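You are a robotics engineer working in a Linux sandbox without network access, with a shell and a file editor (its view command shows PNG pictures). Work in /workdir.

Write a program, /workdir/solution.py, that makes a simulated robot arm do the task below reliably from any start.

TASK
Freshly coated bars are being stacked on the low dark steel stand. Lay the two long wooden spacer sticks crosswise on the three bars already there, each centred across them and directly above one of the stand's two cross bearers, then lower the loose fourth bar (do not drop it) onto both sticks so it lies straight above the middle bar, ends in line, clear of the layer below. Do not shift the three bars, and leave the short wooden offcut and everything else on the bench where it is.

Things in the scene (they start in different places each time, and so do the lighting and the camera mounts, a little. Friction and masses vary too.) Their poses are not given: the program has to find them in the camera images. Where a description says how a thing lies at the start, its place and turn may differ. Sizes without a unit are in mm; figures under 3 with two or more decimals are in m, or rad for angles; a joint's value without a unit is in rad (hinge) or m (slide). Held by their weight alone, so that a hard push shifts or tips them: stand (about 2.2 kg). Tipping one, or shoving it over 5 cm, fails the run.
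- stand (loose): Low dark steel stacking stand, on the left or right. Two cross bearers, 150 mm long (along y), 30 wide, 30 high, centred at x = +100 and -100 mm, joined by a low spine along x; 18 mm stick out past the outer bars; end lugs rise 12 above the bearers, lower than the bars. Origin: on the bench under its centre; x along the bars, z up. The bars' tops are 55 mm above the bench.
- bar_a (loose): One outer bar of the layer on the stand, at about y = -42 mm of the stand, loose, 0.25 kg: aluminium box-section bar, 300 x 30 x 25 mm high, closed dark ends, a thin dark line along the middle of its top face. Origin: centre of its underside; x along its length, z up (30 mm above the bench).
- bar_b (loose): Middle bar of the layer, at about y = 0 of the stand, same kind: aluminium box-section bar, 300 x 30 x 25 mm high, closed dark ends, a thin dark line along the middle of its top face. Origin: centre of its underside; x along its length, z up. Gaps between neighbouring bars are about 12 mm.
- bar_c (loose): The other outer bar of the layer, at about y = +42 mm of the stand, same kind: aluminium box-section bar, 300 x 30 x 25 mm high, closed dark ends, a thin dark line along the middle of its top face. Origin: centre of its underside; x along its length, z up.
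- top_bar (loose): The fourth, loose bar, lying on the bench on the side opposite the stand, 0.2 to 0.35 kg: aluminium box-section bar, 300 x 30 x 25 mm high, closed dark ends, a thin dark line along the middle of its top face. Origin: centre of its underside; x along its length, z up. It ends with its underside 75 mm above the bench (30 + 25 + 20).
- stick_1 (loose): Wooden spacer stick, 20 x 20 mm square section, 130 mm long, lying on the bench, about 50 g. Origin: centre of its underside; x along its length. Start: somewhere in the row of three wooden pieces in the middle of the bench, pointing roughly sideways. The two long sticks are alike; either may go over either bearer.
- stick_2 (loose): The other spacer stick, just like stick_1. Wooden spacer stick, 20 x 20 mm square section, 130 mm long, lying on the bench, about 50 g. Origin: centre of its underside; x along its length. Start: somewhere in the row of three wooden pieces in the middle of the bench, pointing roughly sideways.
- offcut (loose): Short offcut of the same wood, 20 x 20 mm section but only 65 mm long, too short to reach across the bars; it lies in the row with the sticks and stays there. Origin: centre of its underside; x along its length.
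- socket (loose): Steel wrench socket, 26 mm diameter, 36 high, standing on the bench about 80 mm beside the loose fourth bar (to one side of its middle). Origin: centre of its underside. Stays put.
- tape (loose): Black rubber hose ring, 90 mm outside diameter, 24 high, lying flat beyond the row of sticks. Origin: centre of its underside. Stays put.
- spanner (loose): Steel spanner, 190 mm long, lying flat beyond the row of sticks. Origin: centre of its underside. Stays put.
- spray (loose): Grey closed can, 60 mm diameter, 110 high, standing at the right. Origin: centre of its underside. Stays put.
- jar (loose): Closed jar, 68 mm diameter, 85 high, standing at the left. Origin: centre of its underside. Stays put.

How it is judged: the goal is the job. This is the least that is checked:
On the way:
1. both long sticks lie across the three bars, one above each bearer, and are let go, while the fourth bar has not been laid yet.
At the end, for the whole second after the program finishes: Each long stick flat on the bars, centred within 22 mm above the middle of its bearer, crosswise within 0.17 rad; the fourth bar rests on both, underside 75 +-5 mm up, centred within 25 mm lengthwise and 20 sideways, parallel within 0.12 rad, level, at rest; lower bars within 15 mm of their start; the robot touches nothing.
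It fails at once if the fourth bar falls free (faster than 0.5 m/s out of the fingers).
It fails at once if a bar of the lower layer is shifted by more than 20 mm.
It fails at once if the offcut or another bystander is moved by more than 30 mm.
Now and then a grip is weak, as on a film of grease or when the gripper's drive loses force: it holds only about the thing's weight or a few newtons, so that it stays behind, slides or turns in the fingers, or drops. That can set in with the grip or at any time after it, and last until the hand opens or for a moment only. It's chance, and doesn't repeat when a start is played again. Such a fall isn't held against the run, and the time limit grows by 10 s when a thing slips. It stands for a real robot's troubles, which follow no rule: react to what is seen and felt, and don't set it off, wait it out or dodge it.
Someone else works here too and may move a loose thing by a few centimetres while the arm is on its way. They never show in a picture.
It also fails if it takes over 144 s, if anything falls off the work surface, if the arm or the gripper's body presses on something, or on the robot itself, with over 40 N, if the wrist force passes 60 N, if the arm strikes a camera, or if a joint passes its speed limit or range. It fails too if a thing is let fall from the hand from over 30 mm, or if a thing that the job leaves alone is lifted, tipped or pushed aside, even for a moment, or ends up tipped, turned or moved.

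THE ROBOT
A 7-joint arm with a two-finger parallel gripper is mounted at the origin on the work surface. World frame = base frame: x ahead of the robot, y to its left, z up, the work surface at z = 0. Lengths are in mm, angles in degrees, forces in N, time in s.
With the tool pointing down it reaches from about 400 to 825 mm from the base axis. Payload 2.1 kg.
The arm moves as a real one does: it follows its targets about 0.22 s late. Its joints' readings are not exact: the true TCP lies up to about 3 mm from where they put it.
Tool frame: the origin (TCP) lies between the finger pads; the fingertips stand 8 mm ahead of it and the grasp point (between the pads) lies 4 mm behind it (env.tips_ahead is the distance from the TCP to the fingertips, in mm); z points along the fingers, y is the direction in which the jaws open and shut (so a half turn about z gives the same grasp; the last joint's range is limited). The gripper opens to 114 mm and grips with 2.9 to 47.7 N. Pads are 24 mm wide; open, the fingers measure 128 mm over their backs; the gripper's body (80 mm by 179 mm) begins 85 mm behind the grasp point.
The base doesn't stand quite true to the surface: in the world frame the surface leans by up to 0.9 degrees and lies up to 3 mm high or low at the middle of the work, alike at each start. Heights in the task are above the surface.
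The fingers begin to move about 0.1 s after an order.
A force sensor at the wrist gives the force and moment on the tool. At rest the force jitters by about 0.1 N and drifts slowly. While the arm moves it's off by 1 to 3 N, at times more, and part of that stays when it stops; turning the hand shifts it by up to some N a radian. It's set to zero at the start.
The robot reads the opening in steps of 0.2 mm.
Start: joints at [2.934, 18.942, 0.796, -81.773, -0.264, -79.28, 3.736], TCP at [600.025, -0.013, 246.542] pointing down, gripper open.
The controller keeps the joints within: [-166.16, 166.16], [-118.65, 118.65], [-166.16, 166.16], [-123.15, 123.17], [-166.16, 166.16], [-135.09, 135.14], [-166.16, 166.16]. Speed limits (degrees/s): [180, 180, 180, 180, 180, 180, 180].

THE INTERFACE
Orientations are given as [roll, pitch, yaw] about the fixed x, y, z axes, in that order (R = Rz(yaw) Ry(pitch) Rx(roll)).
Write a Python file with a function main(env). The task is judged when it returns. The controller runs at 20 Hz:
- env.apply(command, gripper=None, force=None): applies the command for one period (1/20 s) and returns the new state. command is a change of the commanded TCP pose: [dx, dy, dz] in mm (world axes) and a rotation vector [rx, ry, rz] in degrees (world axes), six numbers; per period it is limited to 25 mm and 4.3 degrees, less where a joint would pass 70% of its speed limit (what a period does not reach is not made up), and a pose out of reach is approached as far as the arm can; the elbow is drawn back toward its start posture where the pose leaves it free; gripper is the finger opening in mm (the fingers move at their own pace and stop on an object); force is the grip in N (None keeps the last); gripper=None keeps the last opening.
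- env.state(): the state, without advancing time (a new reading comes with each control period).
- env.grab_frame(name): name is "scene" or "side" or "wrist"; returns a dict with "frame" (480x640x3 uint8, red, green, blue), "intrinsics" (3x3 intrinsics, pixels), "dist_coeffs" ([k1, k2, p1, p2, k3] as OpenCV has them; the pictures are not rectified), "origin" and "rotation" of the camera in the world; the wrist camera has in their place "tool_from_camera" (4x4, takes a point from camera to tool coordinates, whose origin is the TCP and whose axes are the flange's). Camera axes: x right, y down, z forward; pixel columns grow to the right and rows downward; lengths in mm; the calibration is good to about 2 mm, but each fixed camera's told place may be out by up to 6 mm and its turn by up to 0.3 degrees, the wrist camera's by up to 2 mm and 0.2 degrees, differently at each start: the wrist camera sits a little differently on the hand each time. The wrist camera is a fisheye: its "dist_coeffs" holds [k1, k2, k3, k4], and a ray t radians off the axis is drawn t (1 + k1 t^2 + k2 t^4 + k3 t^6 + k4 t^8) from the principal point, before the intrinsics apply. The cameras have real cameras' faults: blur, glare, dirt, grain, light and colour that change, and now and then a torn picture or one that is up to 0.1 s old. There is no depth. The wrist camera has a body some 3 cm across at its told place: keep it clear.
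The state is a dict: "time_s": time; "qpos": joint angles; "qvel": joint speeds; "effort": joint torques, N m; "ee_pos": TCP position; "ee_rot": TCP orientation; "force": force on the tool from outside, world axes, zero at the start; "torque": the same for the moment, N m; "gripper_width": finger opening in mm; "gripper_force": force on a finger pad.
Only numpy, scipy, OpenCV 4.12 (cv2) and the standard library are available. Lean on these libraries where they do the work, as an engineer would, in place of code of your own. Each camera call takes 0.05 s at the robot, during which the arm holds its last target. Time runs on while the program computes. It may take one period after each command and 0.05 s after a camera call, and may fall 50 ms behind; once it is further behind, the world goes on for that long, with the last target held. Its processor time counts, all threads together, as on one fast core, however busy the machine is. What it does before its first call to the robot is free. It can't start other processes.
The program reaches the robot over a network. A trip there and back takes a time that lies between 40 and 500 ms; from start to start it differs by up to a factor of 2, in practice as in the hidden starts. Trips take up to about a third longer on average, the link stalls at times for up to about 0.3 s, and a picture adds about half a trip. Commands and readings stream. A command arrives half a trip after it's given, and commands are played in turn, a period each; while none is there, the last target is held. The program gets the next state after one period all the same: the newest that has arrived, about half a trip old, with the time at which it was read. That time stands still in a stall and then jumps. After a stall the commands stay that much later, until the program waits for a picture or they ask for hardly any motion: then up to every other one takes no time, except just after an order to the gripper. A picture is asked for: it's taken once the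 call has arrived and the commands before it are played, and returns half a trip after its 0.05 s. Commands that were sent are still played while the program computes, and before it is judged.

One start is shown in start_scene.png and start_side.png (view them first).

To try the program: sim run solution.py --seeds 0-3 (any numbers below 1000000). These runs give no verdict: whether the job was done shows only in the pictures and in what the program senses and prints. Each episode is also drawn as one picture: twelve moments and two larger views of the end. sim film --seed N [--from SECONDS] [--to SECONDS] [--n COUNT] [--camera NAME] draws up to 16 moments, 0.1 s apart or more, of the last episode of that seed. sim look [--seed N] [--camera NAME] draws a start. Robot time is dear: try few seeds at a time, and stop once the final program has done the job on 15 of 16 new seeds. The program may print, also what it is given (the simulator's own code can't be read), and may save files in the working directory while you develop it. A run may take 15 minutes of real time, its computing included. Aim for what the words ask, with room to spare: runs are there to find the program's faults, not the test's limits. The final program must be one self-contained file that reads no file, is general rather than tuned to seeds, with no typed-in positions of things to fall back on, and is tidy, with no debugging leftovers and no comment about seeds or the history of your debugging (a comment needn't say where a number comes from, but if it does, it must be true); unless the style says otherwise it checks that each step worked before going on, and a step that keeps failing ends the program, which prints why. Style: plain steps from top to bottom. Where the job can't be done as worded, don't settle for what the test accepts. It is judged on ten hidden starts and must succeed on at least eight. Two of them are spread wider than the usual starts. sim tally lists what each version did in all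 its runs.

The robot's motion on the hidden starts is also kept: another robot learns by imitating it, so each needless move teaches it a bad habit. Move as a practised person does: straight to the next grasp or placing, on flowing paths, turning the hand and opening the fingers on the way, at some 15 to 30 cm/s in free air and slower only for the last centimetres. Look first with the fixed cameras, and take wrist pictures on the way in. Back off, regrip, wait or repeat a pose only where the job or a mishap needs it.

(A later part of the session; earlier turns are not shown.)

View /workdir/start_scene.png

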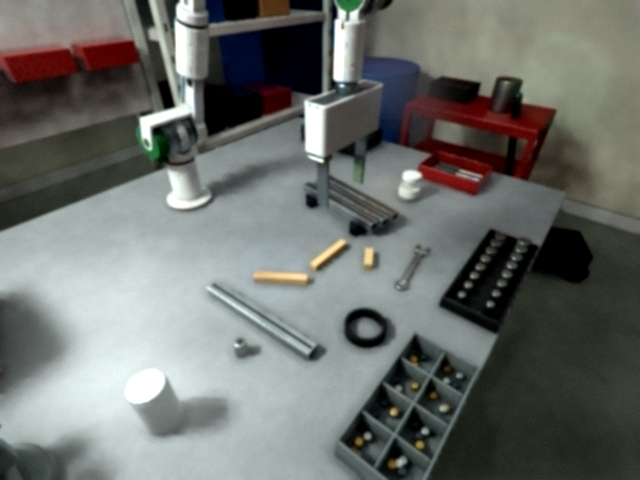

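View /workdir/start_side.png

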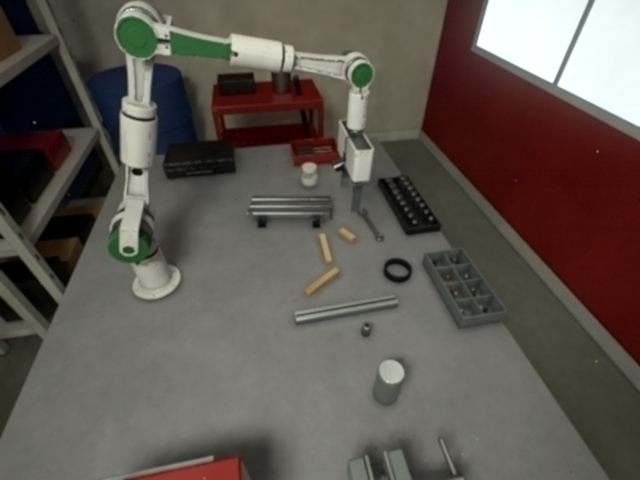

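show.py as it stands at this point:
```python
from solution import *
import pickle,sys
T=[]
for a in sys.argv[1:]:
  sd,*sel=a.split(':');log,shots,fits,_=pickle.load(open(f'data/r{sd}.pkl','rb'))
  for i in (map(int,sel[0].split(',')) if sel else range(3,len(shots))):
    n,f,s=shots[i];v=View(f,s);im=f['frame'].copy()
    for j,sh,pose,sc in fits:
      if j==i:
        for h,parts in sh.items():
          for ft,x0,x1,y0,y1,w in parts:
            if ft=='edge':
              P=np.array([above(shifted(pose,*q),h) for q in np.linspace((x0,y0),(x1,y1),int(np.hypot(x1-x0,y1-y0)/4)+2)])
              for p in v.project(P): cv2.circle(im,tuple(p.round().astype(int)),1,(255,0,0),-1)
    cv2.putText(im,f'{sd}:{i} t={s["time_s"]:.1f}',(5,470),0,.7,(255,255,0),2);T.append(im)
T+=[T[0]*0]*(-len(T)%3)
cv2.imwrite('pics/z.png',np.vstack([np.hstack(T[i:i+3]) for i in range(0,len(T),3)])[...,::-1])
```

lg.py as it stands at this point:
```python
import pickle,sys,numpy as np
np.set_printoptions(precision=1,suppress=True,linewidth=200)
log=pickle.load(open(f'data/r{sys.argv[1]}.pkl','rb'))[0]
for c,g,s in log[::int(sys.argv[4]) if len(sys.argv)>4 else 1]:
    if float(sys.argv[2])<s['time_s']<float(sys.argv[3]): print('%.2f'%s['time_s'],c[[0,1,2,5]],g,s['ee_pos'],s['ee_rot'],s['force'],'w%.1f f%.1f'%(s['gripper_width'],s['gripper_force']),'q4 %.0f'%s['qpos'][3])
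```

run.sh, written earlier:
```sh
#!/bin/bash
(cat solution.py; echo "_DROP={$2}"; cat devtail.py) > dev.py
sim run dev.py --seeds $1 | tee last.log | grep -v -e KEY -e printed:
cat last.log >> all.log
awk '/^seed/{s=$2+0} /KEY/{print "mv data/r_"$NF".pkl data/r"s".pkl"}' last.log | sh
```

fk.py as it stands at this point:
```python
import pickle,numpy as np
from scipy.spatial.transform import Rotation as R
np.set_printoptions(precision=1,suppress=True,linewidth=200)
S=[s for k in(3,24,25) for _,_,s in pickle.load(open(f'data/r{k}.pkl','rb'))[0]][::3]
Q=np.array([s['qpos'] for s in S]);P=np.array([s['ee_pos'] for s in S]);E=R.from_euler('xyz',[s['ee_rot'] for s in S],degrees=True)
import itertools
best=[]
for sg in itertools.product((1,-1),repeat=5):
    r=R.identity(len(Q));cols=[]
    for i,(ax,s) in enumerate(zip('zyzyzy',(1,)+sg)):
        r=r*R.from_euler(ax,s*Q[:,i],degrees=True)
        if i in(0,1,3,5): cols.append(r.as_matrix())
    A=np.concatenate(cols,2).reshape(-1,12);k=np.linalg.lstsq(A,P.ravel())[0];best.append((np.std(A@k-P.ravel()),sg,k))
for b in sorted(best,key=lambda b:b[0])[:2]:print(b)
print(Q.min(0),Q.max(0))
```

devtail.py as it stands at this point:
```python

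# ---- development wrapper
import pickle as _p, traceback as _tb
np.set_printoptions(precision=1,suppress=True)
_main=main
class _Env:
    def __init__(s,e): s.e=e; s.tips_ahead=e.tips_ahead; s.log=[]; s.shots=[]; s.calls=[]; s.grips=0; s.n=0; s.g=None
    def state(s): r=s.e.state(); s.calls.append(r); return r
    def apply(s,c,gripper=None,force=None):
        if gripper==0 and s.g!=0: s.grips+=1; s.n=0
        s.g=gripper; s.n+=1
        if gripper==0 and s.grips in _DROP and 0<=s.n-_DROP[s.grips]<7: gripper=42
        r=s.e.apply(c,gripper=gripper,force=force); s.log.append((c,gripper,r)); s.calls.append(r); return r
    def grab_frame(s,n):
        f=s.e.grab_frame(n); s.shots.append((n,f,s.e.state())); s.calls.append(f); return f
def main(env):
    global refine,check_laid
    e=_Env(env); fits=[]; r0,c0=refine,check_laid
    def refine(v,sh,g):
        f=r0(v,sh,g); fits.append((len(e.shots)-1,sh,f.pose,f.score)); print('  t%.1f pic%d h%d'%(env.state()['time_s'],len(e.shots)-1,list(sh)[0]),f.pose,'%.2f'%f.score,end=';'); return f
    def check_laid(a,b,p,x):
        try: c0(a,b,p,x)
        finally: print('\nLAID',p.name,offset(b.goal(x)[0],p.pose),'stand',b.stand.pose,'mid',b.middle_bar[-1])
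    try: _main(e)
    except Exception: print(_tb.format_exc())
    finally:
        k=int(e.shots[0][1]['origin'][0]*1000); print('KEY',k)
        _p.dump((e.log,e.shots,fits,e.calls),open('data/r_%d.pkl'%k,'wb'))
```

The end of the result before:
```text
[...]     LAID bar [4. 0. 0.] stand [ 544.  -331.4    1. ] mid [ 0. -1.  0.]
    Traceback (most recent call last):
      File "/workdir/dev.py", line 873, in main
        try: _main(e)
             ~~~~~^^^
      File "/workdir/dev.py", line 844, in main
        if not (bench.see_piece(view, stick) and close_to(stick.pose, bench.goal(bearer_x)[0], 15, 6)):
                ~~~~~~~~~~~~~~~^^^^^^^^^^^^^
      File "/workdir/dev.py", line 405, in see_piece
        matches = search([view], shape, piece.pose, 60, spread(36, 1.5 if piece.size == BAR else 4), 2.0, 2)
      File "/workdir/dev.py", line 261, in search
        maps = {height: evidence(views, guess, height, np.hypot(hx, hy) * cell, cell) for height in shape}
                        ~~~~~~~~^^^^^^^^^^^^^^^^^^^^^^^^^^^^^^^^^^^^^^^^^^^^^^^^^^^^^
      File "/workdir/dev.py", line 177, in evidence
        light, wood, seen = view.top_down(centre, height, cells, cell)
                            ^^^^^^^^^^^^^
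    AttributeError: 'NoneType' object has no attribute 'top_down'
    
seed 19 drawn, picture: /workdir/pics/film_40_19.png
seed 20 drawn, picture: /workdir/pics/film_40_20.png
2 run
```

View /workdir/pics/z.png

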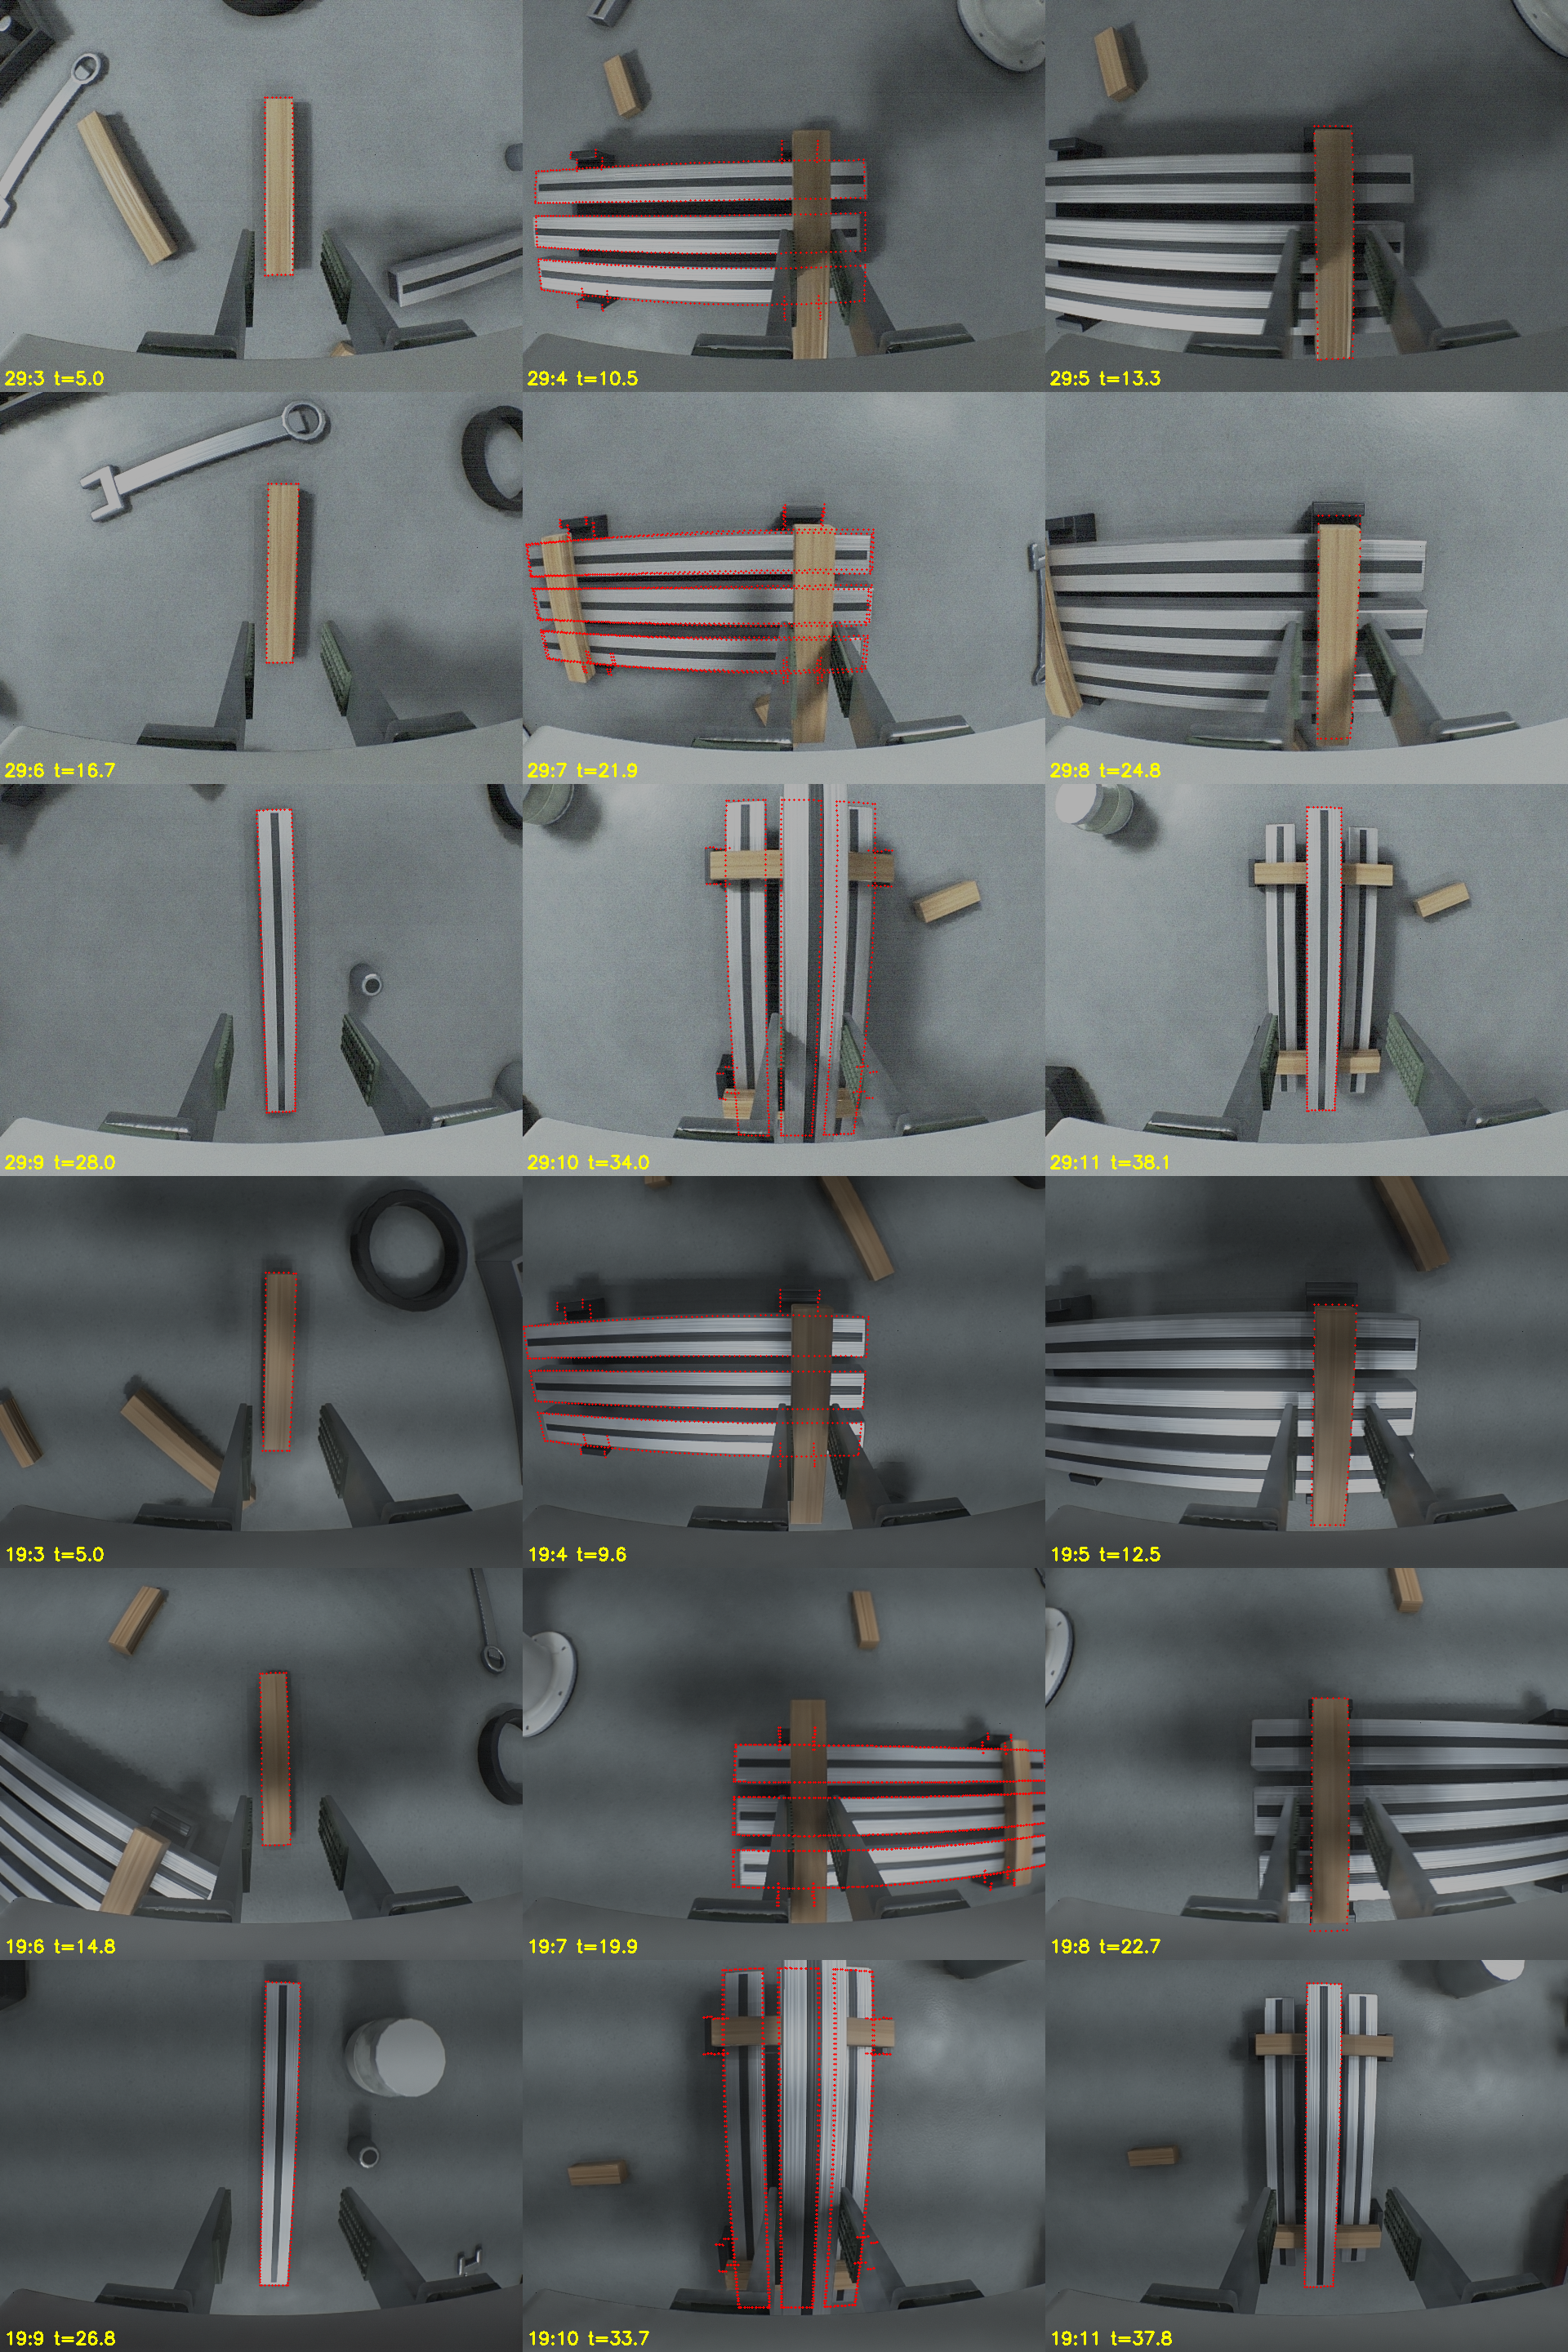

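```bash
cd /workdir; sed -i 's/try: c0(a,b,p,x)/try: return c0(a,b,p,x)/' devtail.py
python3 -c "
import pickle,numpy as np
for k in(19,20,29):
  Q=np.array([s['qpos'] for _,_,s in pickle.load(open(f'data/r{k}.pkl','rb'))[0]]);print(Q.min(0).round(),Q.max(0).round())"
./run.sh 27 "1:40,3:34"; ./run.sh 11 "3:45"; ./run.sh 30 "1:50,4:75"
```

```text
[ -41.   -3.  -28. -121.   -8.  -79. -140.] [ 38.  36.  22. -82.  23. -54.   4.]
[ -29.    6.  -16. -121.   -2.  -79. -128.] [ 44.  40.   5. -70.   5. -44.  66.]
[  -5.    1.  -17. -121.  -16.  -79.  -86.] [ 58.  38.  13. -82.   7. -35. 152.]
seed 27: ran (59.6 s, 1.75 s of it while the program computed)
  peaks (forces smoothed over 0.04 s; joint_speed as a share of its limit): {'wrist_N': 9.86, 'joint_speed': 0.32}; upsets: ['stick_1 was moved 32 mm at 3.4 s']
      t4.8 pic3 h20 [669.   57.3 -45.2] 0.72;At 9.7 s: the stick slipped out of the fingers.
      t15.0 pic8 h20 [668.3 -63.8 -72.4] 0.74;  t19.6 pic9 h55 [ 539.7 -194.5   -3.6] 0.40;  t22.3 pic10 h75 [ 641.4 -201.9   86.4] 0.51;
    LAID stick [-1. -2.  0.] stand [ 539.7 -194.5   -3.6] mid [ 2. -0.  0.]
      t25.0 pic11 h20 [431.    8.2 -82. ] 0.55;  t26.5 pic12 h20 [430.    8.1 -81.2] 0.72;At 30.9 s: the stick slipped out of the fingers.
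      t36.3 pic17 h20 [447.9 -34.5 -63.2] 0.73;  t41.1 pic18 h55 [ 537.8 -193.4   -3.6] 0.36;  t41.1 pic18 h55 [ 537.8 -193.4   -3.6] 0.36;  t43.8 pic19 h75 [ 438.  -187.1   86.4] 0.51;
    LAID stick [0. 0. 0.] stand [ 537.8 -193.4   -3.6] mid [ 5. -1.  0.]
      t48.0 pic20 h25 [569.4 264.8  37.6] 0.60;  t54.1 pic21 h55 [ 539.6 -195.5   -3.6] 0.22;  t54.1 pic21 h55 [ 539.6 -195.5   -3.6] 0.22;  t58.1 pic22 h100 [ 545.  -198.4   -3.6] 0.60;
    LAID bar [ 2. -2.  0.] stand [ 539.6 -195.5   -3.6] mid [ 5. -1.  0.]
      t58.1 pic22 h75 [ 639.4 -201.8   86.4] 0.54;  t58.1 pic22 h75 [ 431.6 -120.2  108.4] 0.22;Stopped: the bar is laid, but a stick is no longer seen above its bearer.
seed 27 drawn, picture: /workdir/pics/film_41_27.png
1 run
seed 11: ran (54.83 s, 2.88 s of it while the program computed)
  peaks (forces smoothed over 0.04 s; joint_speed as a share of its limit): {'wrist_N': 9.08, 'joint_speed': 0.45}
      t5.2 pic3 h20 [596.8 -98.8 -42.4] 0.71;  t10.9 pic4 h55 [375.5 337.2 -10.6] 0.39;  t13.8 pic5 h75 [473.8 318.8  79.8] 0.54;
    LAID stick [0.  0.  0.4] stand [375.5 337.2 -10.6] mid [-3. -1.  0.]
      t17.2 pic6 h20 [461.5  42.2   2.4] 0.69;  t22.9 pic7 h55 [375.8 333.1 -10.6] 0.35;  t23.0 pic7 h55 [375.8 333.1 -10.6] 0.35;  t25.8 pic8 h75 [279.3 361.3  79.4] 0.50;  t26.8 pic9 h75 [277.5 351.5  79.4] 0.51;
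    LAID stick [0. 0. 0.] stand [375.8 333.1 -10.6] mid [-1. -1.  0.]
      t31.2 pic10 h25 [ 406.7 -156.5  -48.4] 0.63;At 36.2 s: the bar slipped out of the fingers.
      t43.3 pic14 h25 [384.1  30.8 -30.9] 0.61;  t48.9 pic15 h55 [375.1 335.2 -10.6] 0.21;  t49.0 pic15 h55 [374.2 335.4 -10.6] 0.21;  t53.2 pic16 h100 [372.8 333.7 -10.6] 0.64;
    LAID bar [ 0. -1.  0.] stand [375.1 335.2 -10.6] mid [-1. -1.  0.]
      t53.2 pic16 h75 [472.6 318.   79.4] 0.53;  t53.2 pic16 h75 [271.5 284.7  93.4] 0.24;Stopped: the bar is laid, but a stick is no longer seen above its bearer.
seed 11 drawn, picture: /workdir/pics/film_42_11.png
1 run
seed 30: ran (70.27 s, 3.55 s of it while the program computed)
  peaks (forces smoothed over 0.04 s; joint_speed as a share of its limit): {'wrist_N': 8.85, 'joint_speed': 0.23}
      t5.6 pic3 h20 [465.9 -60.5   8.4] 0.71;At 11.4 s: the stick slipped out of the fingers.
      t18.1 pic8 h20 [526.2 166.4  56.8] 0.60;  t23.2 pic9 h55 [617.1 358.1   2.5] 0.43;  t26.3 pic10 h75 [518.2 352.8  92.5] 0.47;
    LAID stick [-1.  0.  0.] stand [618.1 358.2   2.5] mid [-1.  1.  0.]
      t29.6 pic11 h20 [612.6  15.1  60. ] 0.67;  t35.3 pic12 h55 [618.1 358.2   2.5] 0.47;  t35.3 pic12 h55 [618.1 358.2   2.5] 0.47;  t38.4 pic13 h75 [717.  362.5  92.5] 0.48;
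    LAID stick [0. 0. 0.] stand [617.1 358.1   2.5] mid [-2. -0.  0.]
      t43.2 pic14 h25 [ 550.4 -272.2   11.6] 0.59;At 50.2 s: the bar slipped out of the fingers.
      t57.8 pic19 h25 [614.9 191.2  16.4] 0.60;  t63.2 pic20 h55 [616.9 361.1   2.1] 0.17;  t63.2 pic20 h55 [617.  361.1   2.1] 0.17;Stopped: nothing bears the bar where it should lie.
seed 30 drawn, picture: /workdir/pics/film_43_30.png
1 run
```

```bash
cd /workdir; python3 show.py 27:22 11:8,9,16 30:8,15,17,18,19,20; python3 lg.py 30 49 51 2;python3 lg.py 30 63 71 6
```

View /workdir/pics/z.png

View /workdir/pics/film_43_30.png

```text
49.03 [0. 0. 0. 0.] 0 [603.8 228.1 145.6] [-180.    -0.2    3.8] [ 0.1  0.4 -2.9] w29.9 f22.0 q4 -84
49.18 [0. 0. 0. 0.] 0 [609.1 267.5 146.7] [-179.9   -0.3    3.1] [0.6 0.1 0.9] w33.6 f0.0 q4 -81
50.27 [0. 0. 0. 0.] 62 [615.6 358.4 143.7] [180.   -0.    2.5] [ 0.1  0.2 -0. ] w0.5 f0.0 q4 -72
50.39 [0. 0. 0. 0.] 62 [615.6 358.5 143.6] [180.   -0.    2.5] [-0.  -0.  -0.1] w0.5 f0.0 q4 -72
50.45 [0. 0. 0. 0.] 62 [615.6 358.5 143.6] [180.   -0.    2.5] [ 0.2  0.1 -0.1] w0.5 f0.0 q4 -72
50.55 [0.  0.  1.9 0. ] 62 [615.6 358.5 143.6] [180.   -0.    2.5] [ 0.3  0.1 -0.1] w0.5 f0.0 q4 -72
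50.69 [0.  0.  2.5 0. ] 62 [615.6 358.5 143.6] [180.   -0.    2.5] [ 0.  -0.1 -0.3] w0.5 f0.0 q4 -72
50.78 [0.  0.  4.5 0. ] 62 [615.5 358.6 143.6] [180.   -0.    2.5] [ 0.   0.1 -0.1] w0.5 f0.0 q4 -72
50.88 [0.  0.  2.5 0. ] 62 [615.6 358.5 143.6] [180.   -0.    2.5] [ 0.1  0.1 -0.2] w8.9 f0.0 q4 -72
50.99 [0.  0.  0.5 0. ] 62 [615.6 358.5 143.6] [180.   -0.    2.5] [-0.   0.1 -0.1] w22.7 f0.0 q4 -72
63.48 [-0.   0.4 -3.  -0.1] 0 [615.7 358.3 143.6] [180.   -0.    2.5] [ 0.1  0.3 -2.8] w29.9 f22.0 q4 -71
63.80 [-0.   0.  -3.9 -0. ] 0 [615.6 358.5 143.6] [-180.    -0.     2.5] [ 0.3  0.4 -2.9] w29.9 f22.0 q4 -71
64.05 [ 0.   0.  -2.2  0. ] 0 [616.1 359.1 142.4] [-180.    -0.1    2.5] [-0.2  0.2 -2.6] w29.9 f22.0 q4 -71
64.38 [0. 0. 0. 0.] 0 [616.  361.6 116.6] [-179.9   -0.     2.2] [-0.1  0.7 -3.2] w29.9 f22.0 q4 -72
64.67 [0. 0. 0. 0.] 0 [615.2 362.3  96.6] [-180.     0.     2.2] [ 0.7  0.8 -2.8] w29.9 f22.0 q4 -74
64.94 [0. 0. 0. 0.] 0 [615.4 361.6  87. ] [-180.     0.     2.1] [ 0.1  0.2 -2.9] w29.9 f22.0 q4 -74
65.19 [ 0.   0.  -0.4  0. ] 0 [615.5 361.6  85.7] [-180.    -0.     2.1] [-0.2  0.6 -2.7] w29.9 f22.0 q4 -74
65.59 [0. 0. 0. 0.] 0 [615.5 361.4  85.5] [180.   -0.    2.1] [-0.   0.5 -2.8] w29.9 f22.0 q4 -74
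65.86 [0. 0. 0. 0.] 0 [615.5 361.4  85.4] [180.   -0.    2.1] [ 0.2  0.3 -2.4] w29.9 f22.0 q4 -74
66.17 [0. 0. 0. 0.] 0 [615.3 361.7  83.6] [180.   -0.    2.1] [ 0.1  0.1 -2.8] w29.9 f22.0 q4 -74
66.40 [0. 0. 0. 0.] 0 [615.5 361.5  83.5] [180.   -0.    2.1] [ 0.1  0.3 -2.7] w29.9 f22.0 q4 -74
66.78 [0. 0. 0. 0.] 0 [615.4 361.5  83.4] [180.   -0.    2.1] [ 0.   0.2 -2.6] w29.9 f22.0 q4 -75
67.08 [0. 0. 0. 0.] 0 [615.4 361.5  81.7] [180.   -0.    2.1] [ 0.1  0.3 -2.8] w29.9 f22.0 q4 -75
67.38 [ 0.   0.  -0.4  0. ] 0 [615.4 361.6  81.5] [-180.    -0.     2.1] [-0.   0.1 -2.9] w29.9 f22.0 q4 -75
67.70 [0. 0. 0. 0.] 0 [615.4 361.6  81.4] [180.   -0.    2.1] [ 0.2  0.3 -2.9] w29.9 f22.0 q4 -75
67.95 [0. 0. 0. 0.] 0 [615.5 361.6  81.4] [-180.    -0.     2.1] [ 0.1  0.2 -2.6] w29.9 f22.0 q4 -75
68.27 [0. 0. 0. 0.] 0 [615.4 361.5  79.6] [180.   -0.    2.1] [ 0.5  0.5 -2.8] w29.9 f22.0 q4 -75
```

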